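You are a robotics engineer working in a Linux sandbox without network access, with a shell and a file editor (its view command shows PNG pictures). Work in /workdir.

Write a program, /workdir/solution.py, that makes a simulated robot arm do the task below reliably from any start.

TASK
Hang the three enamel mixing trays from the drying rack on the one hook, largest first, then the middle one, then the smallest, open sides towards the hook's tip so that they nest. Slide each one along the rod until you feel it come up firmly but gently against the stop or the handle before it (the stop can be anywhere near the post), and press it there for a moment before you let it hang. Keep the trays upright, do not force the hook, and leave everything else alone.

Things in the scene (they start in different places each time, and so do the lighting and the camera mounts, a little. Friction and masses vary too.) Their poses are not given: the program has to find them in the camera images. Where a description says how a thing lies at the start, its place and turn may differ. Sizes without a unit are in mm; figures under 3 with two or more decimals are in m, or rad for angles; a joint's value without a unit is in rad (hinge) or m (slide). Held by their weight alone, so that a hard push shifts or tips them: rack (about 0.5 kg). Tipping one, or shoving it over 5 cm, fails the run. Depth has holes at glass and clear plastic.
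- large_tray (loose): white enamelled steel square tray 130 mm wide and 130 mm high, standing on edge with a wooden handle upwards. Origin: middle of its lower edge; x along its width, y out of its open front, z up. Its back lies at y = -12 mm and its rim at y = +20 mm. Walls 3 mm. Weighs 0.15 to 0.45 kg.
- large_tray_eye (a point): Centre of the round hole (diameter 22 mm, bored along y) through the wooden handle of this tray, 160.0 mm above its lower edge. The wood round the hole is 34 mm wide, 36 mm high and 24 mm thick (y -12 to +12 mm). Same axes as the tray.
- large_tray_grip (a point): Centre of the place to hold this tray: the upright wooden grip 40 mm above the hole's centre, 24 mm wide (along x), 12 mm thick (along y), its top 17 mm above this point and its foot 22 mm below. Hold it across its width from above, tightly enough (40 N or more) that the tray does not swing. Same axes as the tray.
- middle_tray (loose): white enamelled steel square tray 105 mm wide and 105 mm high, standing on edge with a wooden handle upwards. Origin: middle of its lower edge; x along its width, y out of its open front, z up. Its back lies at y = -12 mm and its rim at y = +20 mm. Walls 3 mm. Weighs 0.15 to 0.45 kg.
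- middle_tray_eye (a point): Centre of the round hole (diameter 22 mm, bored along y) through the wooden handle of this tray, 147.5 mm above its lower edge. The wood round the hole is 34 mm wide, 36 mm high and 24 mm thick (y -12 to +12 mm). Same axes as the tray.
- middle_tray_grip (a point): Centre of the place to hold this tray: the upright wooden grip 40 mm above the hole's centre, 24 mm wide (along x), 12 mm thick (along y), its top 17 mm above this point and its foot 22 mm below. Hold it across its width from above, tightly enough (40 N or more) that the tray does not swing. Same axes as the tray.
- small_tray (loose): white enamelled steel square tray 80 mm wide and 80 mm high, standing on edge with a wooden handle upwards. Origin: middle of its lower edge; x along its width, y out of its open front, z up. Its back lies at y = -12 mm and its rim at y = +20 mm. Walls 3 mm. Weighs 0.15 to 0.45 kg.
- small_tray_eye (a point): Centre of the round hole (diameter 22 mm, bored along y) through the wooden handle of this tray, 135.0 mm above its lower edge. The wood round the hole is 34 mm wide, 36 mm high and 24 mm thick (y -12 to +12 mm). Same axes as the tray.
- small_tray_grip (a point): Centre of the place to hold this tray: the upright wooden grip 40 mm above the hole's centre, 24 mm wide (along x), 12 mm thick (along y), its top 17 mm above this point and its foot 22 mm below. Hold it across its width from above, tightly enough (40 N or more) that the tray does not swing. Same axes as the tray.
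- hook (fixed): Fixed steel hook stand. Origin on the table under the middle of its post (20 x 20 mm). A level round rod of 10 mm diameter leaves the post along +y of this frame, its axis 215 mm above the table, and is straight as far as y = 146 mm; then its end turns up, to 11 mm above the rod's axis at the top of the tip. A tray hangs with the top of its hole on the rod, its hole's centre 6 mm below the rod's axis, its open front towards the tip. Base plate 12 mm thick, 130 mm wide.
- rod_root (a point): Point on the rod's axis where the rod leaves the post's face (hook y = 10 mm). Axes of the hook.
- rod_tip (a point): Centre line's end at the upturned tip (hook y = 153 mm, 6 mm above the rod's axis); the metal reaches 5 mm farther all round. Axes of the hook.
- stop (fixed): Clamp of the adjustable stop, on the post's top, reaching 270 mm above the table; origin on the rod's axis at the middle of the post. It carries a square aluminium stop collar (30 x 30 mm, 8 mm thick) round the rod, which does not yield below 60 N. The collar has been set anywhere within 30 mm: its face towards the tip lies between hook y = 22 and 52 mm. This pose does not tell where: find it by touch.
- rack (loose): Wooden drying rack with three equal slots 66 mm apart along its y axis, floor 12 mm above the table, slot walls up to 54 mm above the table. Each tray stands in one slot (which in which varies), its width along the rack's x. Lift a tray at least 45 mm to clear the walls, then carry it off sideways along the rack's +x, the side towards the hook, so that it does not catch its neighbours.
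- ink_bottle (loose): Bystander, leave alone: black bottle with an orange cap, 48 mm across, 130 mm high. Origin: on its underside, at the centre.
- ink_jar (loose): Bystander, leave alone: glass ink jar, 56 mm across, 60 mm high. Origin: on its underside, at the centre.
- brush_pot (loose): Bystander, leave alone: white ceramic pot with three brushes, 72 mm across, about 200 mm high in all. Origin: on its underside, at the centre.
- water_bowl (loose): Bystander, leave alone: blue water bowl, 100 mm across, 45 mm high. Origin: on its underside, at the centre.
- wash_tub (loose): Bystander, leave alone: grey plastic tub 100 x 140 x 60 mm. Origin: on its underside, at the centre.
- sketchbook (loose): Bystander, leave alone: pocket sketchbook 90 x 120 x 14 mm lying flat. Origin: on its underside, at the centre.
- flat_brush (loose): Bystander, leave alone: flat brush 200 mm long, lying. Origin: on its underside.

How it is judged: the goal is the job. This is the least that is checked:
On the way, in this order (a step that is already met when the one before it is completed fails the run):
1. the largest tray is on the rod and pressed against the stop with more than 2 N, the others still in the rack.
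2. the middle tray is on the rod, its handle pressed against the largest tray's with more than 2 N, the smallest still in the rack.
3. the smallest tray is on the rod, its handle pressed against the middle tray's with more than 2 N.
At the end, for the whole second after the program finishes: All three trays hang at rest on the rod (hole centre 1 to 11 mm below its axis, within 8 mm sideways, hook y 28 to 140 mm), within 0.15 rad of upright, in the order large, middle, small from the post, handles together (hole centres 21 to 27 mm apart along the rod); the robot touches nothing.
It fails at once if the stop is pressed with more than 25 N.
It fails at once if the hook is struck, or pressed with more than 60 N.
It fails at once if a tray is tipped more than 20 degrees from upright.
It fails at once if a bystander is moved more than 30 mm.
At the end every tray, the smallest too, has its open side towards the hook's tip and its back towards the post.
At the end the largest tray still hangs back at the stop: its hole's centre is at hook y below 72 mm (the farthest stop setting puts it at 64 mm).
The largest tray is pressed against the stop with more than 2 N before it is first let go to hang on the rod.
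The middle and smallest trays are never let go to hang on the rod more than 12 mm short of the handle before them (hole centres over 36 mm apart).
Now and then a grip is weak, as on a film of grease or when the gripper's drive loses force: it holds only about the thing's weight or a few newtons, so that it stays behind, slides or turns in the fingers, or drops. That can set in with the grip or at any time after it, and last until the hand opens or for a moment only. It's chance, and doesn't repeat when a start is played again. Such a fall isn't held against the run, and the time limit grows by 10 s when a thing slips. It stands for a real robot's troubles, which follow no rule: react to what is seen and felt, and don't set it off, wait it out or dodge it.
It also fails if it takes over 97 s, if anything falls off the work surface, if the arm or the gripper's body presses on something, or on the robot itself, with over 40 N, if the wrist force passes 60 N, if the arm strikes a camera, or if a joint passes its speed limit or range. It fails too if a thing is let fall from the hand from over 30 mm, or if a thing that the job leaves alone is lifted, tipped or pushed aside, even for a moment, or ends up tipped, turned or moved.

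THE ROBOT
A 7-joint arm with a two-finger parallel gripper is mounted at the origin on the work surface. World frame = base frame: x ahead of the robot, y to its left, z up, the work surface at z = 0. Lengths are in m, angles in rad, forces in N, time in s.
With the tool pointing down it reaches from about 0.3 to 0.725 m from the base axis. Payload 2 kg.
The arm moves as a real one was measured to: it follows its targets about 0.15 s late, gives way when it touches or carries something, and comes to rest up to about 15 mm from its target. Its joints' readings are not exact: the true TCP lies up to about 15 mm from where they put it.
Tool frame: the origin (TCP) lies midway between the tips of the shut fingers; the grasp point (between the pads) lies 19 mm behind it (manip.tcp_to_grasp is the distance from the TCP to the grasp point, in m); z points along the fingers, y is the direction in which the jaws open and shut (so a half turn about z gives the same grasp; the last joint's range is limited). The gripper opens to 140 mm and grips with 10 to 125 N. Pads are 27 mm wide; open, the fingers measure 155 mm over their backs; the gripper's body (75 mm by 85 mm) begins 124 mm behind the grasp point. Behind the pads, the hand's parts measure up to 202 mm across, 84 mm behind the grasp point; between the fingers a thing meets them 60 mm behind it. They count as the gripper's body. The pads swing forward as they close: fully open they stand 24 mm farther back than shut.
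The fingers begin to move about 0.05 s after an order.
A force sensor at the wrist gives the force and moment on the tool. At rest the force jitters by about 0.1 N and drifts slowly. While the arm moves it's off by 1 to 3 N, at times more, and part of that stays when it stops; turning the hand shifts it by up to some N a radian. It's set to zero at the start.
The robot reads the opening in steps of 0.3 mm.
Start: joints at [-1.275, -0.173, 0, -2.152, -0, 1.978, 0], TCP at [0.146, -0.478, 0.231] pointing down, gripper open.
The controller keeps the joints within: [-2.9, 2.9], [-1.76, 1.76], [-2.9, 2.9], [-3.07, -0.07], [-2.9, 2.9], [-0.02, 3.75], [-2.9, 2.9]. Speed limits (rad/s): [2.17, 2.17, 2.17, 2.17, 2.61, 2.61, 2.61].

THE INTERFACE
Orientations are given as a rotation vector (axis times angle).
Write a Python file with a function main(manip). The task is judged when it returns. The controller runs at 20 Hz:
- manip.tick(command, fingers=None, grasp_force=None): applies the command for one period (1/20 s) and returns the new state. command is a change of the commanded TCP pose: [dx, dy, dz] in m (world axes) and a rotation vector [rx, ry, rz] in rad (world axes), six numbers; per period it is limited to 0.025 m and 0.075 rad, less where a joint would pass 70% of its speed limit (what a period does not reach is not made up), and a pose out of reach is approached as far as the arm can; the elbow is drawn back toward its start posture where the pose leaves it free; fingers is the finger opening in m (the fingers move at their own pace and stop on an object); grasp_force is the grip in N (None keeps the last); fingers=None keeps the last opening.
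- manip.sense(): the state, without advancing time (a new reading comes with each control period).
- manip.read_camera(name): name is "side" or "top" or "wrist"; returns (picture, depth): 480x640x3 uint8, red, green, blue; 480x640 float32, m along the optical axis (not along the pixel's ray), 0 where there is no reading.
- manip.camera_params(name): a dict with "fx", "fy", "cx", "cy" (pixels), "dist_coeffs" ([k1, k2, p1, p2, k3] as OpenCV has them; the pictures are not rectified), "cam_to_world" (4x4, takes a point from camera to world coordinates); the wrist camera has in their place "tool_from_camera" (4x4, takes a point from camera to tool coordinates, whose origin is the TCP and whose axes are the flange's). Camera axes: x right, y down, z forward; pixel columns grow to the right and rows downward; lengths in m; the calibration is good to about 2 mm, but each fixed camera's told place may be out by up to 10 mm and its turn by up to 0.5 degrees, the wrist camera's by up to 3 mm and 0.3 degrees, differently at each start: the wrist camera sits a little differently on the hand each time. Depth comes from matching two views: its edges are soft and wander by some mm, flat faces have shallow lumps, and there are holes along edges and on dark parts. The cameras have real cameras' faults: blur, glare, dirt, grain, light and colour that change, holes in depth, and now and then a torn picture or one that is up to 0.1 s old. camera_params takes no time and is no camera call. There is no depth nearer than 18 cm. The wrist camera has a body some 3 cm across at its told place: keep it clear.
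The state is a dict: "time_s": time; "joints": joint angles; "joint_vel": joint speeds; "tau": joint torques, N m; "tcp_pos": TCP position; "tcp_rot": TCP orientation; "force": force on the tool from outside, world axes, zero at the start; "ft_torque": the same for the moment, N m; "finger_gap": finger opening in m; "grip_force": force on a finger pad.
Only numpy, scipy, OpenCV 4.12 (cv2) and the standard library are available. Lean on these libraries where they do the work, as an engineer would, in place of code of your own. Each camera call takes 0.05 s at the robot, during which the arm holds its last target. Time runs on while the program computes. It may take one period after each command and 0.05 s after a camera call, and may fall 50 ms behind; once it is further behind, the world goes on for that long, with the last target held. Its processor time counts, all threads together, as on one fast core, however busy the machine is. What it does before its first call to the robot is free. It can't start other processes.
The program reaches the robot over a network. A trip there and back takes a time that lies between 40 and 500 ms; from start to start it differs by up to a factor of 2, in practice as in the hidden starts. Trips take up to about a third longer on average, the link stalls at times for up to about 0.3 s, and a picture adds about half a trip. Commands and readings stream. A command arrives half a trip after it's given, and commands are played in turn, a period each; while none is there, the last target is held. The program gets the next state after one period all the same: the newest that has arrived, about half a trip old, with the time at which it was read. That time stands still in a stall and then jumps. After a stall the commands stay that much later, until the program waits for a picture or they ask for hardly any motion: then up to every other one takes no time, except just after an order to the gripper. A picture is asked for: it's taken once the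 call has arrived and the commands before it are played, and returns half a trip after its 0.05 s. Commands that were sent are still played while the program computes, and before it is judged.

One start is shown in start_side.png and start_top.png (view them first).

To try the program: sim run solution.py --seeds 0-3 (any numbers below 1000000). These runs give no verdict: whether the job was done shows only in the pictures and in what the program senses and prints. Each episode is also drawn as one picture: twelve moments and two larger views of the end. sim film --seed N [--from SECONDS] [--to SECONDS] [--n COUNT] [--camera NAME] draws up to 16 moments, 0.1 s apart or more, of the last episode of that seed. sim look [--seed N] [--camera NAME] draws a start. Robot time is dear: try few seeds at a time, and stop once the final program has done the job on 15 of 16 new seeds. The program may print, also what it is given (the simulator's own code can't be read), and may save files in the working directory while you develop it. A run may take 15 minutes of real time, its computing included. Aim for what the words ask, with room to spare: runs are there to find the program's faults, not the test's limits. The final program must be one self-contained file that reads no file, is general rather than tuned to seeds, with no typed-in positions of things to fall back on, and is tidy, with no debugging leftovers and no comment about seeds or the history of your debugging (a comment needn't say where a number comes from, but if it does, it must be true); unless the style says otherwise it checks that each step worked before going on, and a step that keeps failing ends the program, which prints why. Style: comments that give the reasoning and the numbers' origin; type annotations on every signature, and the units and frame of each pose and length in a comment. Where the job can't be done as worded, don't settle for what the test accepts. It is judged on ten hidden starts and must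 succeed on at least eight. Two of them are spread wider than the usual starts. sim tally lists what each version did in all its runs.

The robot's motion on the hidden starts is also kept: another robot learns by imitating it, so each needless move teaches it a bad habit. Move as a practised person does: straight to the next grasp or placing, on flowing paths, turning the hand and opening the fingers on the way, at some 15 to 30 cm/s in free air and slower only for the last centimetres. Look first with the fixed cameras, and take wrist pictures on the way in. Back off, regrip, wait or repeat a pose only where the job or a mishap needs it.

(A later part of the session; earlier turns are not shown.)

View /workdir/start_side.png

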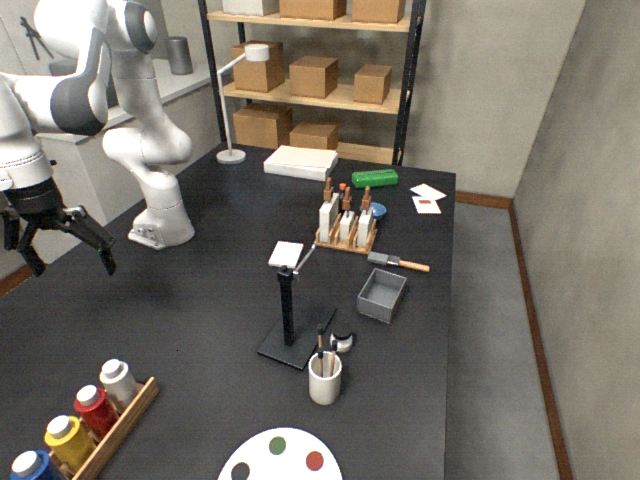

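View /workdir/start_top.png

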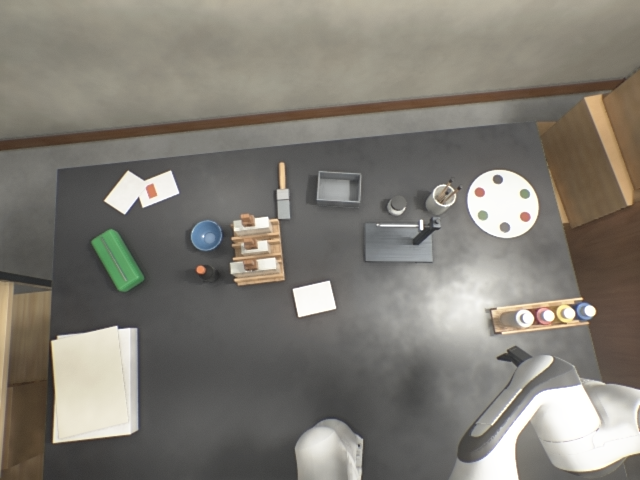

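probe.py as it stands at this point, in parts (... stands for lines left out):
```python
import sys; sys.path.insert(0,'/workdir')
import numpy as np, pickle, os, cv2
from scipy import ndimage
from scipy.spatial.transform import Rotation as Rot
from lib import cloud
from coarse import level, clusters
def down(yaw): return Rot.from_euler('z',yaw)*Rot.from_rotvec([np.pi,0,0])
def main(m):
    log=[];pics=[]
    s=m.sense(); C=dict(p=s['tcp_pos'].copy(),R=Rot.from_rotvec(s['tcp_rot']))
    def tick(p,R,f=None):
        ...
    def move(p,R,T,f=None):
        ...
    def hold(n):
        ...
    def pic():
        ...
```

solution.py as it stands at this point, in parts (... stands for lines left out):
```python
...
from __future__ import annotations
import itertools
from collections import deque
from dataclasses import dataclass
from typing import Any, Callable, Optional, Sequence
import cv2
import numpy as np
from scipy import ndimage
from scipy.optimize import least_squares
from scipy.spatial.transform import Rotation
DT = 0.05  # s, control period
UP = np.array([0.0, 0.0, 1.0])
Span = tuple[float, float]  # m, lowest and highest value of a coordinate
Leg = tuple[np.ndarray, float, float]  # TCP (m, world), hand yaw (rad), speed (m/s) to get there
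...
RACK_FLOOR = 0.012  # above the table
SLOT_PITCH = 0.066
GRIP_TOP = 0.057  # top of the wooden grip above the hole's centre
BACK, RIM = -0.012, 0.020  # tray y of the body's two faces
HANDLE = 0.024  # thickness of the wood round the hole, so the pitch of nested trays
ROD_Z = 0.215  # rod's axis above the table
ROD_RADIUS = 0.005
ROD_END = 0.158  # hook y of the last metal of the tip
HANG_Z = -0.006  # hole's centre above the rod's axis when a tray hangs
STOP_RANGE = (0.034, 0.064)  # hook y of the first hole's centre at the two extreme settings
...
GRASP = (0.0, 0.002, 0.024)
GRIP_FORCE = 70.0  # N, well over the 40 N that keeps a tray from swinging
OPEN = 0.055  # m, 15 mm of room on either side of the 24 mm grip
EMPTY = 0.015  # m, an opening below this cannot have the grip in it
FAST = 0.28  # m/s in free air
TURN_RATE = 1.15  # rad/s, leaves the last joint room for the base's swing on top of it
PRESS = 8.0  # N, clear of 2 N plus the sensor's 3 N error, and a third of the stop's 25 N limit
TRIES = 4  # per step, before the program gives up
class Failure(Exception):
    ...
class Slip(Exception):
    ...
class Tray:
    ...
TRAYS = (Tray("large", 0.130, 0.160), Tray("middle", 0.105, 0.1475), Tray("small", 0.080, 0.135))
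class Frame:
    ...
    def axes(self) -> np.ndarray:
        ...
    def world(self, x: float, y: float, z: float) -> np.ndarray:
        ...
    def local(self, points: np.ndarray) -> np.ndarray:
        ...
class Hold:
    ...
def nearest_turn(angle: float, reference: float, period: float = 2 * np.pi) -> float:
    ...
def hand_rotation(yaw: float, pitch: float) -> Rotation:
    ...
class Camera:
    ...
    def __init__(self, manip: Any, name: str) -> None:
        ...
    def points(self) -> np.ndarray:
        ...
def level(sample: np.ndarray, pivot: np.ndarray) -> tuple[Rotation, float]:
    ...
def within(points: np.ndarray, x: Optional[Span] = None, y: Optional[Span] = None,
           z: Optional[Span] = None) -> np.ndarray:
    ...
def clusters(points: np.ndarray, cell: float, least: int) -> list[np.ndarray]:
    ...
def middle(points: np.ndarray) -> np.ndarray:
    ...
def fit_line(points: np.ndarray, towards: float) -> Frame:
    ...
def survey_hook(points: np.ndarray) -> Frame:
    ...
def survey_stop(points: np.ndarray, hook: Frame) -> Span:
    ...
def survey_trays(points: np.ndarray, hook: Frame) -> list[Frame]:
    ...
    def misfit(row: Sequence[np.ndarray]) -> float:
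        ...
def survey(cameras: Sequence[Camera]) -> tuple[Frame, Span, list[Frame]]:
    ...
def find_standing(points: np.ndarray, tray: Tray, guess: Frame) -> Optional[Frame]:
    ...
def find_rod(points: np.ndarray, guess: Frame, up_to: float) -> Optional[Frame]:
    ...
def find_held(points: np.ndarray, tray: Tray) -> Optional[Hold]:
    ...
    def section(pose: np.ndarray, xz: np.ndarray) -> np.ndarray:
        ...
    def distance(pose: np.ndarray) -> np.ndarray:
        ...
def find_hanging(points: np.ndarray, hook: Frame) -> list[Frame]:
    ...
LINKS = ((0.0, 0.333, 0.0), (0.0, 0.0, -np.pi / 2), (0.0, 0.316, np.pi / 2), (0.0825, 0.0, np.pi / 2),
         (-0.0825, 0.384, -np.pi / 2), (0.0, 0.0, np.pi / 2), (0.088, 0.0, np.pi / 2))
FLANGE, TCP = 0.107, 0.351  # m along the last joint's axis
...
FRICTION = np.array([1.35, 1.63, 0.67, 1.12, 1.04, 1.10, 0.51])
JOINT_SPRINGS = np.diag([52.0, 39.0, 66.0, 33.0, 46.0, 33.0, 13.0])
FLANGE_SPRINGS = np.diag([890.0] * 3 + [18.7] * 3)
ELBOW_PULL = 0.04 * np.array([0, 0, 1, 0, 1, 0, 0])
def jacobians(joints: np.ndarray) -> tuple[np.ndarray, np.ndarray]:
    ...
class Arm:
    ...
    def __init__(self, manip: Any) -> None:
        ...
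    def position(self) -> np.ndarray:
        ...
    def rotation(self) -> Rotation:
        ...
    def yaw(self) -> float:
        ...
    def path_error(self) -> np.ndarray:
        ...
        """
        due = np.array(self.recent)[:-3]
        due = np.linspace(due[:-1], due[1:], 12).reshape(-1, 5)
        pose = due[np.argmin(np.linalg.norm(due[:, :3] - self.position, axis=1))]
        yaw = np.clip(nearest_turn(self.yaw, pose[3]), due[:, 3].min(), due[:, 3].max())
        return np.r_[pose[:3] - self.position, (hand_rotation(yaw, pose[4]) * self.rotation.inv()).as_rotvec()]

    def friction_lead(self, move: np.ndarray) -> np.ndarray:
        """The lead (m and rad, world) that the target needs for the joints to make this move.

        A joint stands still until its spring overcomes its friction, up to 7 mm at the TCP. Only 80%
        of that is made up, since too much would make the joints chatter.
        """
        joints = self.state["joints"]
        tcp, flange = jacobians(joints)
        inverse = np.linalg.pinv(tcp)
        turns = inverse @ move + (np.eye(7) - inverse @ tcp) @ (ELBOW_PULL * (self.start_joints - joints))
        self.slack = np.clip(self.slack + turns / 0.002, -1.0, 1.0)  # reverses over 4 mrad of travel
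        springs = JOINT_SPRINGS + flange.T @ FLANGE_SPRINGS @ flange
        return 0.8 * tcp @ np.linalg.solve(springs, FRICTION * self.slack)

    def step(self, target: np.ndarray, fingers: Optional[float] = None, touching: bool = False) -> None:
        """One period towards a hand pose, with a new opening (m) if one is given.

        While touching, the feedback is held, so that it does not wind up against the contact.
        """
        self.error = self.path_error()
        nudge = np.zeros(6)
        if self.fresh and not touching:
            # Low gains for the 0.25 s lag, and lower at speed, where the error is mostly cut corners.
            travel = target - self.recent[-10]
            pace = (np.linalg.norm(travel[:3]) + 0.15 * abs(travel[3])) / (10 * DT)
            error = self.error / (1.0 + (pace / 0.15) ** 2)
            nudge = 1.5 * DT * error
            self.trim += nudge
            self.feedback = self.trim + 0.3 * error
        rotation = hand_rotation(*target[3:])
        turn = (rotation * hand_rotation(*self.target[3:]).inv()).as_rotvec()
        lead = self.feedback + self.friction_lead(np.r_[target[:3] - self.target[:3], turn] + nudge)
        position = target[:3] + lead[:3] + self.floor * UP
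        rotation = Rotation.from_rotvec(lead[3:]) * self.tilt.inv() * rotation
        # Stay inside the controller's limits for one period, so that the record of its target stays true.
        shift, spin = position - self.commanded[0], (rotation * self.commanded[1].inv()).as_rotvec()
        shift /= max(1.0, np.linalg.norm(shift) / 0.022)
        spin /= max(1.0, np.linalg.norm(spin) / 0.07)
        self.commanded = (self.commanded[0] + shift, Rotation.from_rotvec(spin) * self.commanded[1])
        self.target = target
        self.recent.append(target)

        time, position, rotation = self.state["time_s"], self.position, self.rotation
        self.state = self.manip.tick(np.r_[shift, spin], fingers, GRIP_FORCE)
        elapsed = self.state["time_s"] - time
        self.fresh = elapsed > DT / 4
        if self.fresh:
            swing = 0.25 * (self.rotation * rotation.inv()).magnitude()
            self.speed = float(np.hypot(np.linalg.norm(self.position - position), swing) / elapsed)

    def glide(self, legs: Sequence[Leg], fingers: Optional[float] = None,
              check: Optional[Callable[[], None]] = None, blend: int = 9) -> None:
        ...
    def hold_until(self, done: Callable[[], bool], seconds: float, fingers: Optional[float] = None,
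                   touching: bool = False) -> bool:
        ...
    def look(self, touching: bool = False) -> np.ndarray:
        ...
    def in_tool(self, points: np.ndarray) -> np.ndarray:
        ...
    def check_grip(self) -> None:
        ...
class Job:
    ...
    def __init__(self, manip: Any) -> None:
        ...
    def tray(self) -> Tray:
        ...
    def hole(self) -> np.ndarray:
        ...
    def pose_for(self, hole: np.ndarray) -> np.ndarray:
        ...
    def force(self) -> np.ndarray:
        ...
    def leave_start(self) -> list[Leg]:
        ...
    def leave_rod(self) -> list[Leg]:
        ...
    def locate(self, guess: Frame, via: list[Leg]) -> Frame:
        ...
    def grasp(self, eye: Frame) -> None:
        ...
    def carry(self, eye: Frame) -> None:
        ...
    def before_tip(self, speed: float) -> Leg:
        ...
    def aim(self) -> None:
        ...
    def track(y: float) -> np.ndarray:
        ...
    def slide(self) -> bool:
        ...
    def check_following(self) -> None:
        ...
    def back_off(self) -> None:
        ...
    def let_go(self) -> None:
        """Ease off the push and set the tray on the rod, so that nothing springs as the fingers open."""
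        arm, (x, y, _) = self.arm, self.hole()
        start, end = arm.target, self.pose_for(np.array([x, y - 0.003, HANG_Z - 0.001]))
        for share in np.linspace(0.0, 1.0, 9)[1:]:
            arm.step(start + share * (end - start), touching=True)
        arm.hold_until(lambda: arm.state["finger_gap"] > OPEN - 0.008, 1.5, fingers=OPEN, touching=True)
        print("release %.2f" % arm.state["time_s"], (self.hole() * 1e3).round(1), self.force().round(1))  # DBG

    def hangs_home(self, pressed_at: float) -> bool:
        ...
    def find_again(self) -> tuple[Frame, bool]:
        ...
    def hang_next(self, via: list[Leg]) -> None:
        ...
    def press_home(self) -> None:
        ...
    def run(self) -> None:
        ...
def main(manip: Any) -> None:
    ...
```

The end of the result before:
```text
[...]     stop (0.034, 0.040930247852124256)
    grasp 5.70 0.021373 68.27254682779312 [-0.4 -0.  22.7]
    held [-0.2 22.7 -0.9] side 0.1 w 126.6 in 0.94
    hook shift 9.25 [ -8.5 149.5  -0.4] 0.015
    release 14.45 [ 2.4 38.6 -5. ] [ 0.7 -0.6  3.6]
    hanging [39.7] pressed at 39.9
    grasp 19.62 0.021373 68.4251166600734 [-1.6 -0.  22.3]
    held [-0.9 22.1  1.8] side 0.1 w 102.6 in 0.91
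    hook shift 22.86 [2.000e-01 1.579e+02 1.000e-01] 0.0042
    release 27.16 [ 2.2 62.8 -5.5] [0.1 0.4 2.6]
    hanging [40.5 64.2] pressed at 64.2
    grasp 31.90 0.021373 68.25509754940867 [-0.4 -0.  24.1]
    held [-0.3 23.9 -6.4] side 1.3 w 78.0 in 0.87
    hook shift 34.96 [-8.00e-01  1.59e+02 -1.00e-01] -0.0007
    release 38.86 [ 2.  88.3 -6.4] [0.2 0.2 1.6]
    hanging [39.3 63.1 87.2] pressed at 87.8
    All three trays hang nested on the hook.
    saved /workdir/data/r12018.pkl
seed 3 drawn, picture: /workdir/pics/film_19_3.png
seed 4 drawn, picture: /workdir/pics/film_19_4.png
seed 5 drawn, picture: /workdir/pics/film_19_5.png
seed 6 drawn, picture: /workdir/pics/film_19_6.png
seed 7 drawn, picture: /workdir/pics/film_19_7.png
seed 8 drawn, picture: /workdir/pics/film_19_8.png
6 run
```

```bash
cd /workdir; awk '/^seed 5: ran/,/^seed 6: ran/' out.txt | tail -32; python3 - <<'E'
import pickle,numpy as np
np.set_printoptions(precision=1,suppress=True,linewidth=200)
L=pickle.load(open('data/r9274.pkl','rb'))['log']
for l in L:
    s=l[0]
    if 36.3<s['time_s']<38: print('%.2f'%s['time_s'],s['tcp_pos']*1e3,l[3][:3]*1e3,l[1]*1e3,s['force'],'%.1f'%(s['finger_gap']*1e3),l[2])
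E
sim film --seed 5 --from 36.4 --to 39.9 --n 16 --camera wrist
```

```text
    small rect 77.8 30.3 front 4.0
    grasp 30.21 0.021373 68.57798063429072 [-0.6 -0.  23.9]
    rod n 1020 len 55.0 top 5.0
    held [-2.1 25.2 -3.3] side -0.6 w 77.9 in 0.90
    hook shift 33.34 [ -0.8 156.7  -0. ] 0.0
       33.34 196.7 [  0.4 196.7   6.7] [0. 0. 0.] [-8.  1.  0.] 68
       33.49 190.7 [-1.000e-01  1.959e+02  6.500e+00] [-0.2 -0.3 -0. ] [-9. 13.  6.] 68
       33.64 182.2 [  2.7 195.2   7.2] [0.4 0.7 0.8] [-5. 12.  3.] 68
       33.79 178.6 [  2.6 187.9   6. ] [ 0.5 -0.8  0.5] [2. 8. 3.] 68
       33.94 171.6 [ -0.2 178.6   4.1] [-0.1 -1.   0.5] [7. 0. 5.] 68
       34.09 169.1 [ -0.7 173.9   4.2] [0.3 0.6 0.5] [ 7. -1.  4.] 68
       34.24 163.6 [ -0.5 169.5   5. ] [0.4 0.3 0.5] [ 8. -1.  2.] 68
       34.39 156.1 [-1.000e-01  1.675e+02  4.800e+00] [0.  0.1 0.4] [ 6. -1.  1.] 68
       34.54 148.6 [ -0.4 164.5   4.3] [0.4 0.9 0.5] [ 5. -1.  1.] 68
       34.69 138.9 [ -2.  157.2   3.3] [ 0.4 -0.1  0.4] [ 3. -3.  1.] 68
       34.84 124.3 [ -2.3 149.4   2.9] [ 0.2 -0.3 -0.2] [ 1. -5.  2.] 68
       34.99 115.1 [ -2.  140.8   2.6] [0.6 0.7 0.3] [ 0. -4.  2.] 68
       35.14 110.6 [ -2.  127.6  -1.8] [0.1 0.4 0.4] [ 0. -2.  2.] 68
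       35.28 106.8 [ -1.  116.2  -4.7] [ 0.2 -1.  -0. ] [-1. -2.  2.] 68
       35.44 103.1 [  0.7 110.2  -4.9] [0.5 0.1 0.4] [ 0. -2.  1.] 68
       35.59 99.3 [  1.7 107.1  -4.3] [-0.1  0.4  0.3] [ 1. -1. -1.] 68
       35.74 95.6 [  2.2 106.3  -4.6] [-0.6  3.2  0.6] [-2.  1. -1.] 68
       35.89 91.9 [  2.6 106.2  -5. ] [-0.6  5.1  1.1] [-7.  4. -2.] 68
       36.04 89.4 [  2.5 106.1  -4.9] [0.3 6.3 0.6] [-14.   5.  -1.] 68
       36.19 87.9 [  2.3 106.1  -4.9] [0.6 6.7 0.7] [-20.   2.  -1.] 68
       36.34 87.0 [  2.2 106.1  -4.9] [0.7 7.5 1.2] [-27.  -1.  -1.] 68
       36.49 86.4 [  2.1 106.1  -4.9] [1.  7.6 1.1] [-31.  -4.  -2.] 68
    release 37.43 [  7.4 108.3  -5.1] [-0.3 -0.4  2.8]
    hanging [ 58.8  82.8 107. ] pressed at 106.1
    All three trays hang nested on the hook.
    saved /workdir/data/r9274.pkl
seed 6: ran (41.51 s, 0.12 s of it while the program computed)
36.34 [ 433.1 -288.4  240.5] [ 435.  -306.9  236.2] [-0.  -0.1  0.   0.2  0.2  0. ] [ 0.8  0.8 -1.4] 21.4 None
36.38 [ 433.1 -288.5  240.5] [ 435.  -307.   236.2] [-0.  -0.1  0.   0.2  0.1  0. ] [ 0.8  0.4 -1.4] 21.4 None
36.44 [ 433.1 -288.5  240.5] [ 435.1 -307.3  236.2] [-0.1 -0.2  0.   0.3  0.3  0. ] [ 0.8  0.9 -1.4] 21.4 None
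36.49 [ 433.  -288.5  240.5] [ 435.1 -307.4  236.2] [-0.  -0.1  0.   0.2  0.1  0. ] [ 1.1  1.  -1.5] 21.4 None
36.54 [ 433.  -288.6  240.5] [ 434.9 -305.3  235.8] [ -1.5   3.9  -0.2 -10.6 -17.3 -18.9] [ 1.1  0.7 -1.4] 21.4 None
36.59 [ 433.  -288.6  240.5] [ 434.7 -303.2  235.4] [ 2.2  0.5 -0.6 -6.2 -8.1 -5.3] [ 0.9  0.8 -1.5] 21.4 None
36.63 [ 433.  -288.6  240.5] [ 434.5 -301.1  235.1] [ 1.2  1.1 -0.6 -3.3 -4.6 -0.1] [ 0.9  0.7 -1.9] 21.4 None
36.69 [ 433.  -288.6  240.5] [ 434.3 -299.   234.7] [-0.2  2.1 -0.4 -0.1  0.1  0. ] [ 1.1  0.8 -1.8] 21.4 None
36.74 [ 433.  -288.6  240.5] [ 434.1 -296.9  234.3] [-0.2  2.1 -0.4 -0.1  0.1  0. ] [ 0.7  0.7 -1.3] 21.4 None
36.79 [ 433.  -288.5  240.5] [ 433.9 -294.8  233.9] [-0.2  2.1 -0.4 -0.1  0.1  0. ] [ 0.7  0.1 -1.1] 21.4 None
36.84 [ 433.  -288.3  240.3] [ 433.7 -292.7  233.6] [-0.2  2.1 -0.4 -0.1  0.1  0. ] [ 0.5 -2.1 -1. ] 21.4 None
36.89 [ 433.  -288.1  240.3] [ 433.6 -290.6  233.2] [-0.2  2.1 -0.4 -0.1  0.   0. ] [ 0.5 -3.3 -0.7] 21.4 None
36.93 [ 433.  -288.   240.2] [ 433.6 -290.6  233.2] [ 0.2  0.2 -0.   1.  -0.6  1.4] [ 0.3 -3.9 -0.1] 21.4 0.055
36.98 [ 433.2 -287.8  240.1] [ 433.6 -290.6  233.2] [ 0.  -0.  -0.   0.1 -0.   1.6] [ 0.2 -5.   0.2] 21.4 None
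37.03 [ 433.4 -287.6  240.2] [ 433.6 -290.6  233.2] [ 0.  -0.  -0.   0.1 -0.   1.5] [-0.4 -6.6  0.6] 21.4 None
37.09 [ 433.6 -287.3  240.2] [ 433.6 -290.6  233.2] [ 0.  -0.  -0.   0.1 -0.   1.5] [-0.3 -7.6  0.1] 21.4 None
37.14 [ 434.  -287.1  240.1] [ 433.6 -290.6  233.2] [ 0.  -0.  -0.   0.1 -0.   1.5] [ 1.4 -7.4 -0.6] 27.1 None
37.19 [ 435.3 -286.5  240. ] [ 433.6 -290.6  233.2] [ 0.  -0.  -0.   0.1 -0.   1.5] [ 1.6 -7.2  0.2] 39.6 None
37.19 [ 435.3 -286.5  240. ] [ 433.6 -290.6  233.2] [-0.  -0.  -0.   0.1 -0.   1.5] [ 1.6 -7.2  0.2] 39.6 None
37.19 [ 435.3 -286.5  240. ] [ 433.6 -290.6  233.2] [ 0.  -0.  -0.   0.1 -0.1  1.5] [ 1.6 -7.2  0.2] 39.6 None
37.19 [ 435.3 -286.5  240. ] [ 433.6 -290.6  233.2] [ 0.  -0.  -0.   0.1 -0.1  1.5] [ 1.6 -7.2  0.2] 39.6 None
37.19 [ 435.3 -286.5  240. ] [ 433.6 -290.6  233.2] [ 0.  -0.  -0.   0.1 -0.1  1.5] [ 1.6 -7.2  0.2] 39.6 None
37.43 [ 437.4 -285.   240.3] [ 433.6 -290.6  233.2] [ 0.  -0.  -0.   0.1 -0.1  1.5] [ 1.5 -7.2  0.1] 54.9 None
37.85 [ 437.  -285.9  240.3] [ 433.5 -290.5  232.8] [ -2.7  -3.7  -0.4 -19.7  13.7  -4.4] [ 1.9 -7.2 -0.2] 54.9 None
37.90 [ 437.  -285.9  240.3] [ 433.4 -290.   233.5] [-3.6 -1.3  0.7 -8.8 13.1 -8. ] [ 2.1 -7.1 -0.2] 54.9 None
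37.95 [ 437.  -285.9  240.2] [ 433.1 -288.8  235.3] [-5.9  3.9  2.2  8.2 19.   0.3] [ 1.8 -7.3 -0. ] 54.9 None
picture: /workdir/pics/part_0_5.png
```

```bash
cd /workdir; python3 - <<'E'
s=open('solution.py').read()
s=s.replace('''def friction_lead(self, move: np.ndarray) -> np.ndarray:
        """The lead (m and rad, world) that the target needs for the joints to make this move.''','''def friction_lead(self, move: np.ndarray, touching: bool) -> np.ndarray:
        """The lead (m and rad, world) that the target needs for the joints to make this move (likewise).''')
s=s.replace('''of that is made up, since too much would make the joints chatter.
''','''of that is made up, since too much would make the joints chatter. In contact the lead fades,
        so that friction keeps the hand steady.
''')
s=s.replace('''        self.slack = np.clip(self.slack + turns / 0.002, -1.0, 1.0)  # reverses over 4 mrad of travel
''','''        if touching:
            self.slack *= 0.8
        else:
            self.slack = np.clip(self.slack + turns / 0.002, -1.0, 1.0)  # reverses over 4 mrad of travel
''')
s=s.replace("turn] + nudge)","turn] + nudge, touching)")
s=s.replace("np.array([x, y - 0.003, HANG_Z - 0.001])","np.array([x, y - 0.001, HANG_Z - 0.001])")
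open('solution.py','w').write(s)
E
cat > inj.py <<'E'
import sys; sys.path.insert(0,'/workdir')
import numpy as np, solution, dev
def install(plan):
    J={}; init=solution.Job.__init__
    def hook(self,m): J['j']=self; init(self,m)
    solution.Job.__init__=hook
    tick=dev.Rec.tick; st=dict(on=None,done=set(),closed=False,p0=None)
    def t(s,c,fingers=None,grasp_force=None):
        j=J['j']; kind=plan.get(j.hung) if j.hung not in st['done'] else None
        if fingers is not None: st['closed']=fingers==0; st['on']=None if fingers>0 else st['on']; st['p0']=j.arm.position if fingers==0 else st['p0']
        if kind and st['closed']:
            d=j.arm.position-st['p0']; y=j.hole()[1]; aimed=j.rod_seen and abs(j.hole()[0])<.01
            go={'rack':True,'carry':np.linalg.norm(d[:2])>.16,'rod':aimed and y<.125,'press':aimed and y<j.contact[1]+.004}.get(kind)
            if go: st['on']=[kind,0]; st['done'].add(j.hung); print('INJECT',kind,j.arm.state['time_s']); fingers=.027
        if st['on']:
            st['on'][1]+=1; k,n=st['on']
            if n=={'rack':22,'carry':8,'rod':8,'press':60}[k]: fingers=0.0; st['on']=None
        r=tick(s,c,fingers,grasp_force)
        if st['on'] and r['finger_gap']<.03: r=dict(r,grip_force=68.)
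        return r
    dev.Rec.tick=t
    if 'miss' in plan:
        aim=solution.Job.aim; n=[0]
        def a(self):
            aim(self)
            if self.hung==plan['miss'] and not n[0]: n[0]=1; print('INJECT miss'); self.hook=solution.Frame(self.hook.world(.011,0,0),self.hook.yaw)
        solution.Job.aim=a
E
mk(){ printf "import sys; sys.path.insert(0,'/workdir')\nimport inj,dev\ndef main(m):\n    inj.install($2); dev.main(m)\n" > $1; }
mk iA.py "{0:'rack',1:'press','miss':2}"; mk iB.py "{0:'press',1:'rod',2:'carry'}"
sim run iA.py --seeds 9 > oA.txt; sim run iB.py --seeds 10 > oB.txt; cat oA.txt oB.txt | grep -vE "^       [0-9]" | grep -vE "rod n"
```

```text
seed 9: ran (46.79 s, 0.06 s of it while the program computed)
  peaks (forces smoothed over 0.04 s; joint_speed as a share of its limit): {'wrist_N': 9.3, 'joint_speed': 0.63}
  printed:
    stop (0.0414168810572686, 0.0514168810572686)
    large rect 127.6 32.2 front 4.4
    INJECT rack 5.6
    grasp 5.84 0.028072 68.0 [-1.  -0.  23.2]
    Trouble with the large tray: it left the fingers.
    large rect 128.3 31.8 front 4.3
    grasp 10.05 0.021373 68.5308051109314 [-2.1 -0.  22.3]
    held [-0.1 22.5 -4.1] side -1.4 w 127.6 in 0.95
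    hook shift 13.41 [ -3.7 149.2  -0.4] 0.0116
    release 18.16 [ 1.8 47.5 -3.9] [-0.3  0.1  3.5]
    hanging [43.2] pressed at 43.5
    middle rect 103.4 31.4 front 4.0
    grasp 22.56 0.021054 68.30329550430179 [-1.7 -0.  24.4]
    held [-0.8 24.1 -5.2] side -1.0 w 102.2 in 0.93
    hook shift 25.69 [-3.000e-01  1.568e+02 -1.000e-01] 0.0038
    INJECT press 28.0
    Trouble with the middle tray: it stays behind as the hand moves on.
    grasp 31.05 0.021373 68.37618447840214 [-3.9  0.  24.4]
    release 32.80 [-0.7 70.1 -7.1] [0.5 0.1 2.6]
    hanging [44.6 69.5] pressed at 67.3
    small rect 78.6 32.8 front 5.1
    grasp 37.40 0.021054 68.2710186521399 [-0.7 -0.  25.1]
    held [  0.4  25.3 -13.1] side -0.7 w 77.3 in 0.91
    hook shift 40.58 [ -0.3 158.1  -0. ] -0.003
    INJECT miss
    release 44.43 [-3.7 98.1 -3.2] [-0.2 -0.1  3. ]
    hanging [44.7 68.3 94.6] pressed at 93.7
    All three trays hang nested on the hook.
    saved /workdir/data/r17869.pkl
seed 9 drawn, picture: /workdir/pics/film_20_9.png
1 run
seed 10: ran (47.03 s, 0.12 s of it while the program computed)
  peaks (forces smoothed over 0.04 s; joint_speed as a share of its limit): {'wrist_N': 9.07, 'joint_speed': 0.63}
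  printed:
    stop (0.04634794763207007, 0.056347947632070065)
    large rect 127.7 31.7 front 3.9
    grasp 5.92 0.021373 68.79940912127495 [-1.9 -0.  25.1]
    held [ 1.6 24.2 -3.8] side 1.0 w 127.3 in 0.95
    hook shift 9.72 [  1.7 156.4  -0.7] -0.0397
    INJECT press 12.3667
    held [18.9 26.9 -5.7] side -1.3 w 125.5 in 0.90
    Trouble with the large tray: it stays behind as the hand moves on.
    grasp 16.20 0.021692 68.22894099634141 [-0.4  0.  23.7]
    release 18.16 [ 0.6 56.8 -6.6] [ 0.1 -0.3  2.9]
    hanging [52.6] pressed at 51.9
    middle rect 103.2 31.8 front 4.3
    grasp 22.68 0.021373 68.21632348001003 [-1.6 -0.  23.4]
    held [-0.7 23.5 -5.2] side 1.3 w 102.8 in 0.92
    hook shift 25.90 [ 1.00e-01  1.58e+02 -1.00e-01] 0.0003
    INJECT rod 27.7583
    Trouble with the middle tray: it stays behind as the hand moves on.
    grasp 32.09 0.021692 68.18502187728882 [ 0.1  0.  23.4]
    release 34.04 [ 0.9 81.  -6.4] [-0.1  0.1  2.8]
    hanging [52.5 77.9] pressed at 76.6
    small rect 77.6 32.0 front 4.4
    grasp 38.85 0.021373 68.20156294852495 [-1.4 -0.  24.3]
    INJECT carry 40.7083
    Trouble with the small tray: it left the fingers.
    Stopped: the small tray is not to be found standing upright.
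    saved /workdir/data/r19259.pkl
seed 10 drawn, picture: /workdir/pics/film_21_10.png
1 run
```

View /workdir/pics/film_21_10.png

```bash
cd /workdir; sed -n '/INJECT miss/,$p' oA.txt; sed -n '/hook shift 13.41/,/release/p' oA.txt | tail -12;  sed -n '/INJECT rod/,/release/p' oB.txt; sim tally | tail -4
```

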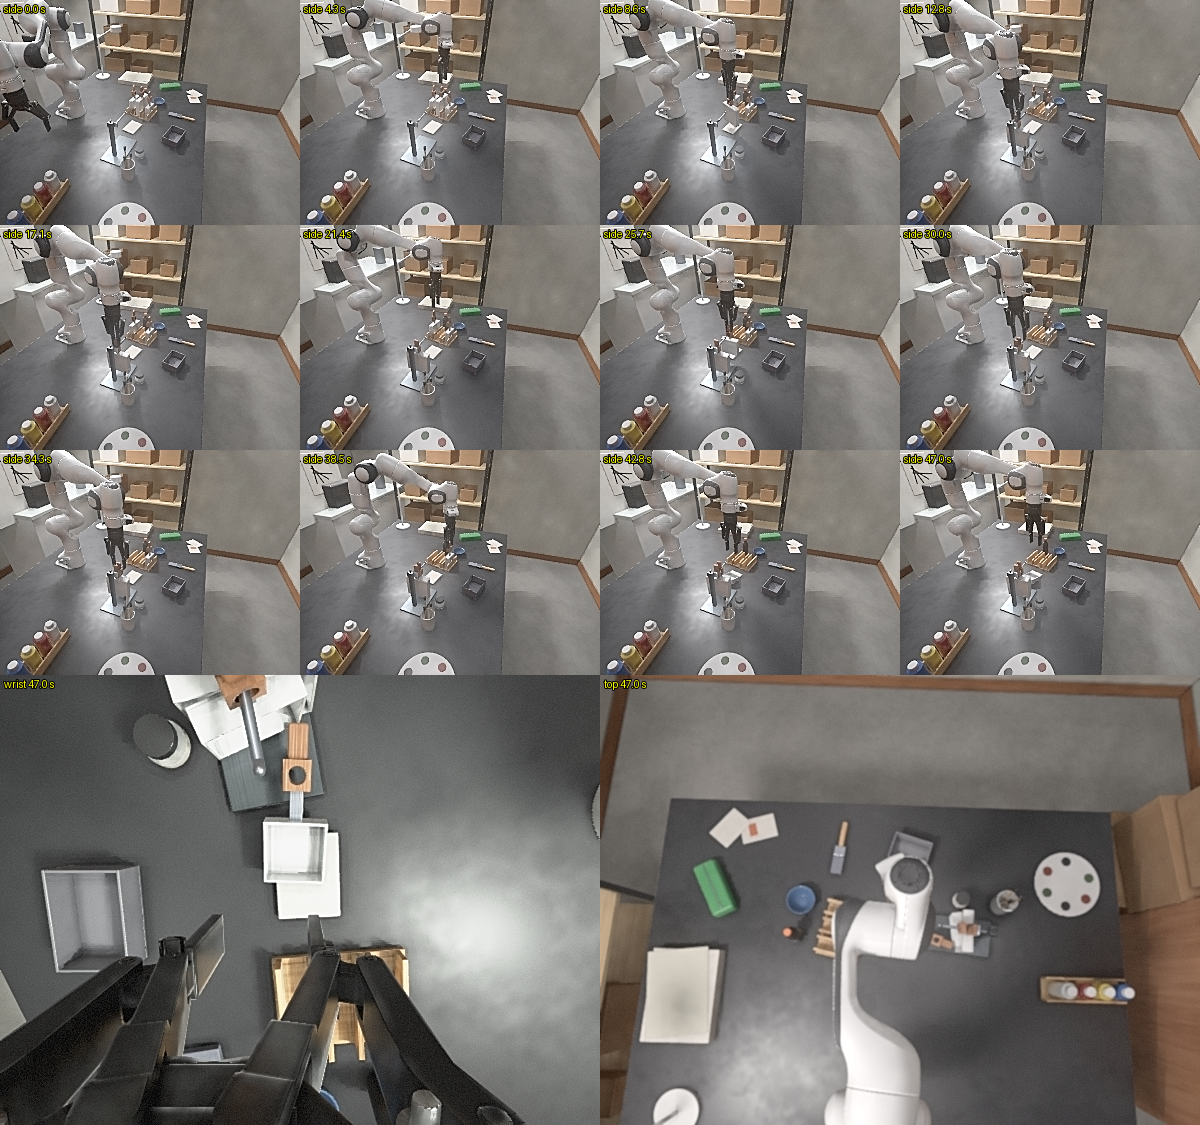

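```text
    INJECT miss
       40.58 195.9 [-12.1 195.9   8.7] [0. 0. 0.] [-4.  4.  0.] 68
       40.73 189.9 [-12.3 195.    9.1] [-0.3 -0.4  0.1] [-7.  3.  3.] 68
       40.88 181.8 [-11.4 193.9   7.5] [-1.3  1.3  0.3] [-4.  1.  1.] 68
       41.02 178.5 [ -5.2 184.7   5.3] [-0.  -0.5 -0.1] [ 6. -2.  0.] 68
       41.18 175.9 [ -1.3 177.    3.6] [ 0.1 -0.6  0.2] [11. -5.  3.] 68
       41.33 168.5 [ -0.3 176.4   4.3] [ 0.1  0.4 -0.2] [ 7. -6.  2.] 68
       41.48 161.0 [-1.00e-01  1.72e+02  4.60e+00] [0.  0.2 0.4] [ 4. -5.  1.] 68
       41.62 153.5 [ -1.4 169.3   3.6] [-2.4  3.6  0.8] [-5. -7.  2.] 69
       41.77 145.7 [ -4.5 163.1   1.5] [-4.7  1.4  1.9] [-12. -12.   4.] 69
       41.92 134.1 [ -5.2 153.4   1.2] [-2.3  0.2  0.9] [-11. -14.   8.] 69
       42.08 117.0 [ -4.8 143.7   2.1] [-1.9  0.6  0.6] [-10. -11.   5.] 69
       42.23 106.0 [ -4.1 127.2  -1.5] [-1.9  1.   0.2] [-5. -5.  2.] 69
       42.38 100.7 [ -4.6 112.1  -3.4] [-1.3 -0.3  0.5] [-1. -5.  2.] 69
       42.52 96.9 [ -4.2 104.3  -2.7] [-2.3 -0.1  1.4] [ 0. -3.  1.] 69
       42.68 93.2 [ -4.  101.8  -2.5] [-3.   0.9  1.6] [ 1. -2. -1.] 69
       42.83 89.4 [-4.2 97.6 -2.7] [-2.6  0.7  1.6] [ 1. -3. -2.] 69
       42.98 85.7 [-4.3 94.5 -3. ] [-3.6  2.2  3.3] [ 1. -4. -2.] 69
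       43.12 81.9 [-4.3 94.3 -3. ] [-3.1  3.6  2.2] [-5. -3. -2.] 69
       43.28 78.5 [-4.4 94.1 -2.8] [-2.7  5.4  1.2] [-10.  -2.  -1.] 69
       43.43 76.5 [-4.5 93.9 -2.7] [-1.5  6.6  0.4] [-15.  -2.   1.] 69
       43.58 75.4 [-4.6 93.8 -2.6] [-0.7  7.4 -0.3] [-19.  -1.   2.] 69
       43.73 74.9 [-4.6 93.8 -2.6] [-0.2  7.7 -0.3] [-21.  -1.   3.] 69
    release 44.43 [-3.7 98.1 -3.2] [-0.2 -0.1  3. ]
    hanging [44.7 68.3 94.6] pressed at 93.7
    All three trays hang nested on the hook.
    saved /workdir/data/r17869.pkl
seed 9 drawn, picture: /workdir/pics/film_20_9.png
1 run
       15.96 51.9 [ 0.8 56.7 -4.1] [0.6 0.1 0.2] [ 4.  3. -2.] 68
       16.10 48.2 [ 0.9 53.4 -4.2] [ 0.5  0.6 -0.1] [ 2.  2. -3.] 68
       16.26 44.4 [ 0.7 48.9 -3.9] [ 0.6 -0.3  0.1] [ 0.  3. -1.] 68
       16.40 40.7 [ 0.6 45.5 -3.6] [0.6 0.1 0.4] [-0.  3. -1.] 68
       16.55 36.9 [ 0.7 44.1 -3.8] [0.5 1.1 0.4] [-2.  3. -1.] 68
       16.70 33.2 [ 1.  43.9 -4.1] [-0.   3.2  0.4] [-7.  4. -0.] 68
       16.86 29.5 [ 1.1 43.8 -4.2] [-0.1  4.7  1.1] [-13.   5.   1.] 68
       17.00 27.0 [ 1.  43.6 -4.1] [ 1.   5.9 -0.3] [-17.   5.   2.] 68
       17.09 25.4 [ 0.9 43.6 -4. ] [ 1.5  6.6 -0.3] [-20.   6.   4.] 68
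       17.30 25.1 [ 0.8 43.5 -4. ] [ 1.9  7.4 -0.3] [-24.   7.   5.] 68
       17.46 24.7 [ 0.8 43.5 -3.9] [ 1.7  7.6 -0.1] [-25.   8.   5.] 68
    release 18.16 [ 1.8 47.5 -3.9] [-0.3  0.1  3.5]
    INJECT rod 27.7583
       27.86 85.0 [ -2.  111.1  -5. ] [ 0.   0.7 -0.5] [-1. -3.  2.] 68
       28.01 81.2 [-1.1 94.4 -4.5] [-0.6 -0.9  0.2] [ 0. -2.  3.] 68
       28.15 77.4 [ 1.4 86.4 -2.3] [ 0.2 -0.6  2.5] [1. 3. 2.] 0
       28.31 73.7 [ 2.8 83.1 -1. ] [-0.2  0.7  2.4] [ 1.  8. -0.] 0
       28.45 69.9 [ 3.3 79.7 -0. ] [0.4 0.1 1.3] [ 2.  8. -2.] 68
       28.61 66.2 [ 2.7 76.4 -0.6] [-0.   0.9  3.9] [ 1.  9. -2.] 69
       28.76 62.4 [ 2.5 73.  -0.6] [-0.2  0.7  4.1] [ 1. 10. -1.] 69
       28.91 58.7 [ 1.8 70.2 -0.6] [0.6 2.2 4.1] [ 0.  9. -0.] 70
    Trouble with the middle tray: it stays behind as the hand moves on.
    grasp 32.09 0.021692 68.18502187728882 [ 0.1  0.  23.4]
       32.09 78.8 [ 0.6 78.8 -7. ] [ 0.4 -0.3  1.9] [ 5. -6. -0.] 68
       32.24 75.3 [ 0.3 79.5 -7.2] [ 0.2 -0.1  1.2] [ 6. -5. -1.] 68
       32.39 71.6 [ 0.1 78.6 -7.1] [-0.1  0.6  0.3] [ 6. -5. -1.] 68
       32.54 67.8 [-0.5 76.9 -6.9] [-0.3  2.8 -0.3] [ 2. -3.  1.] 68
       32.68 64.1 [-0.6 76.9 -6.5] [ 0.   4.2 -0.7] [-6.  1.  2.] 68
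       32.84 62.9 [-0.6 76.8 -6.4] [ 0.1  6.2 -0.2] [-9.  2.  2.] 68
       32.99 61.2 [-0.6 76.7 -6.4] [0.1 6.8 0.2] [-15.   5.   5.] 68
       33.14 60.2 [-0.6 76.6 -6.4] [0.2 7.2 0.2] [-16.   5.   6.] 68
       33.29 59.6 [-0.6 76.6 -6.4] [0.5 7.9 0.1] [-16.   6.   7.] 68
    release 34.04 [ 0.9 81.  -6.4] [-0.1  0.1  2.8]
version 3, dev.py: 9 runs, on seeds 0-8; peak wrist force 11 N, highest fall 0 mm, largest shift of a thing to be left alone 7 mm
version 4, iA.py: 1 runs, on seeds 9; peak wrist force 9 N, highest fall 0 mm, largest shift of a thing to be left alone 0 mm
version 5, iB.py: 1 runs, on seeds 10; peak wrist force 9 N, highest fall 42 mm, largest shift of a thing to be left alone 0 mm
The program as it stands hasn't run.
```

```bash
cd /workdir; sim tally; python3 - <<'E'
import pickle,numpy as np,glob,os
np.set_printoptions(precision=1,suppress=True,linewidth=200)
L=pickle.load(open('data/r17869.pkl','rb'))['log']
for l in L:
    s=l[0]
    if 17.3<s['time_s']<18.5: print('%.2f'%s['time_s'],s['tcp_pos']*1e3,l[3][:3]*1e3,l[5][:3]*1e3,l[1]*1e3,s['force'],'%.1f'%(s['finger_gap']*1e3),l[2])
for f in sorted(glob.glob('data/r*.pkl'),key=os.path.getmtime):
    L=pickle.load(open(f,'rb'))['log'];g=np.array([l[0]['grip_force'] for l in L]);F=np.array([l[0]['force'] for l in L]);P=np.array([l[0]['tcp_pos'] for l in L])
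    print(f,end=' ')
    for i in np.flatnonzero((g[1:]>30)&(g[:-1]<=30)):
        d=F[i-3:i+22]-F[i-8:i-3].mean(0); print(np.abs(d).max(0),end=' ')
    print()
E
python3 - <<'E'
import cv2,glob,numpy as np
fs=['/workdir/pics/film_11_0.png','/workdir/pics/film_13_1.png','/workdir/pics/film_13_2.png']+['/workdir/pics/film_19_%d.png'%i for i in range(3,9)]
ims=[cv2.imread(f)[675:,600:] for f in fs]
cv2.imwrite('/workdir/a.png',np.vstack([np.hstack(ims[i:i+3]) for i in (0,3,6)]))
E
```

View /workdir/a.png

```text
version 1, cap.py: 8 runs, on seeds 0-7; peak wrist force 0 N, highest fall 0 mm, largest shift of a thing to be left alone 0 mm
version 2, probe.py: 2 runs, on seeds 0,2; peak wrist force 2 N, highest fall 0 mm, largest shift of a thing to be left alone 0 mm
version 3, dev.py: 9 runs, on seeds 0-8; peak wrist force 11 N, highest fall 0 mm, largest shift of a thing to be left alone 7 mm
version 4, iA.py: 1 runs, on seeds 9; peak wrist force 9 N, highest fall 0 mm, largest shift of a thing to be left alone 0 mm
version 5, iB.py: 1 runs, on seeds 10; peak wrist force 9 N, highest fall 42 mm, largest shift of a thing to be left alone 0 mm
The program as it stands hasn't run.
17.36 [ 445.7 -130.6  241.4] [ 444.8 -148.5  233.1] [2.9 0.2 5.4] [-0.  -0.2  0.  -0.1 -0.  -0.1] [-5.1 10.4 -4.2] 21.4 None
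17.41 [ 445.7 -130.6  241.4] [ 444.8 -148.7  233.1] [2.9 0.2 5.4] [-0.  -0.2  0.  -0.1 -0.  -0.1] [-4.8 10.7 -4.3] 21.4 None
17.46 [ 445.6 -130.6  241.4] [ 444.8 -148.8  233.1] [2.9 0.2 5.4] [-0.  -0.1  0.  -0.1 -0.  -0.1] [-5.  10.5 -4. ] 21.4 None
17.51 [ 445.6 -130.6  241.4] [ 445.  -146.5  232.7] [2.9 0.2 5.4] [ 0.1  2.2 -0.4 -0.1 -0.  -0. ] [-4.8 10.8 -4.1] 21.4 None
17.55 [ 445.6 -130.6  241.4] [ 445.1 -144.3  232.3] [2.9 0.2 5.4] [ 0.1  2.2 -0.4 -0.  -0.  -0. ] [-4.9 10.8 -3.8] 21.4 None
17.60 [ 445.6 -130.6  241.5] [ 445.2 -142.1  232. ] [2.9 0.2 5.4] [ 0.1  2.2 -0.4 -0.  -0.  -0. ] [-5.  10.9 -4. ] 21.4 None
17.66 [ 445.6 -130.6  241.4] [ 445.3 -139.9  231.6] [2.9 0.2 5.4] [ 0.1  2.2 -0.4 -0.  -0.  -0. ] [-5.  10.4 -3.9] 21.4 None
17.71 [ 445.6 -130.5  241.5] [ 445.4 -137.6  231.2] [2.9 0.2 5.4] [ 0.1  2.2 -0.4 -0.  -0.  -0. ] [-5.4  9.4 -4.1] 21.4 None
17.75 [ 445.7 -130.2  241.4] [ 445.6 -135.4  230.8] [2.9 0.2 5.4] [ 0.1  2.2 -0.4 -0.  -0.  -0. ] [-6.   7.8 -3.9] 21.4 None
17.80 [ 445.7 -130.1  241.4] [ 445.7 -133.2  230.5] [2.9 0.2 5.4] [ 0.1  2.2 -0.4 -0.  -0.  -0. ] [-6.6  6.5 -3.3] 21.4 None
17.85 [ 445.8 -129.9  241.4] [ 445.8 -131.   230.1] [2.9 0.2 5.4] [ 0.1  2.2 -0.4 -0.  -0.  -0. ] [-6.7  5.3 -3.7] 21.4 None
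17.91 [ 445.9 -129.7  241.3] [ 445.8 -131.   230.1] [2.9 0.2 5.4] [-0. -0.  0. -0. -0. -0.] [-6.8  3.5 -3.6] 21.4 0.055
17.96 [ 445.9 -129.4  241.2] [ 445.8 -131.   230.1] [2.9 0.2 5.4] [-0. -0.  0. -0. -0. -0.] [-6.3  2.5 -3.4] 21.4 None
18.01 [ 446.  -128.9  241.1] [ 445.8 -131.   230.1] [2.9 0.2 5.4] [-0. -0.  0. -0. -0. -0.] [-6.4  2.  -3.5] 21.4 None
18.05 [ 446.1 -128.1  241. ] [ 445.8 -131.   230.1] [2.9 0.2 5.4] [-0. -0.  0. -0. -0. -0.] [-6.4  2.2 -0.2] 29.3 None
18.10 [ 446.5 -127.1  241.3] [ 445.8 -131.   230.1] [2.9 0.2 5.4] [-0. -0.  0. -0. -0. -0.] [-6.6  2.7 -0.2] 41.5 None
18.16 [ 446.8 -126.3  241.4] [ 445.8 -131.   230.1] [2.9 0.2 5.4] [-0. -0.  0. -0. -0. -0.] [-7.   3.1 -0.4] 54.2 None
18.39 [ 446.5 -127.3  241.6] [ 445.8 -130.9  230.4] [ 2.8 -0.1  5.2] [ -0.9  -3.9  -1.1 -21.7  17.   -9. ] [-6.3  2.6 -0.1] 54.9 0.055
18.44 [ 446.4 -127.6  241.6] [ 445.8 -130.4  231.1] [ 2.7 -0.4  4.9] [-3.2  0.   1.4 -2.8 14.4 -5.8] [-6.4  2.4  0. ] 54.9 None
18.49 [ 446.4 -127.7  241.6] [ 445.8 -129.1  232.9] [ 2.7 -0.6  4.7] [-0.9  0.6  2.6 -4.3 -0.7  0.5] [-6.5  2.5 -0.3] 54.9 None
data/r5080.pkl [1.9 2.2 4.7] [2.  2.5 3.8] [1.7 2.2 3.7] 
data/r6443.pkl [1.4 2.7 4.9] [1.4 2.7 3.6] [0.9 3.  3.7] 
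data/r6444.pkl [2.3 2.3 5.1] [1.5 1.7 4.8] [1.  0.9 3.4] 
data/r9270.pkl [1.5 3.6 5.7] [0.8 1.9 3.7] [1.1 1.7 2.9] 
data/r9271.pkl [1.4 3.5 6.2] [1.5 3.2 4.8] [1.  3.2 3.1] 
data/r9275.pkl [1.5 3.2 4.3] [0.8 2.5 3.3] [1.  2.6 3.3] 
data/r9274.pkl [0.9 2.6 5.3] [0.8 2.9 3.2] [1.3 2.  3.7] 
data/r11799.pkl [3.2 2.8 5.3] [1.5 2.6 3.7] [1.9 2.9 4.2] 
data/r12018.pkl [1.5 2.6 4.7] [1.3 2.6 4. ] [1.5 1.6 2.8] 
data/r17869.pkl [1.2 4.3 5.7] [1.2 2.4 4.7] [1.1 7.4 5.5] [1.1 3.1 4.2] 
data/r19259.pkl [0.9 1.1 5.3] [1.1 8.7 3.1] [1.  2.8 3.3] [3.6 5.2 6.3] [0.8 6.7 2.5] [1.5 2.2 3.6]
```

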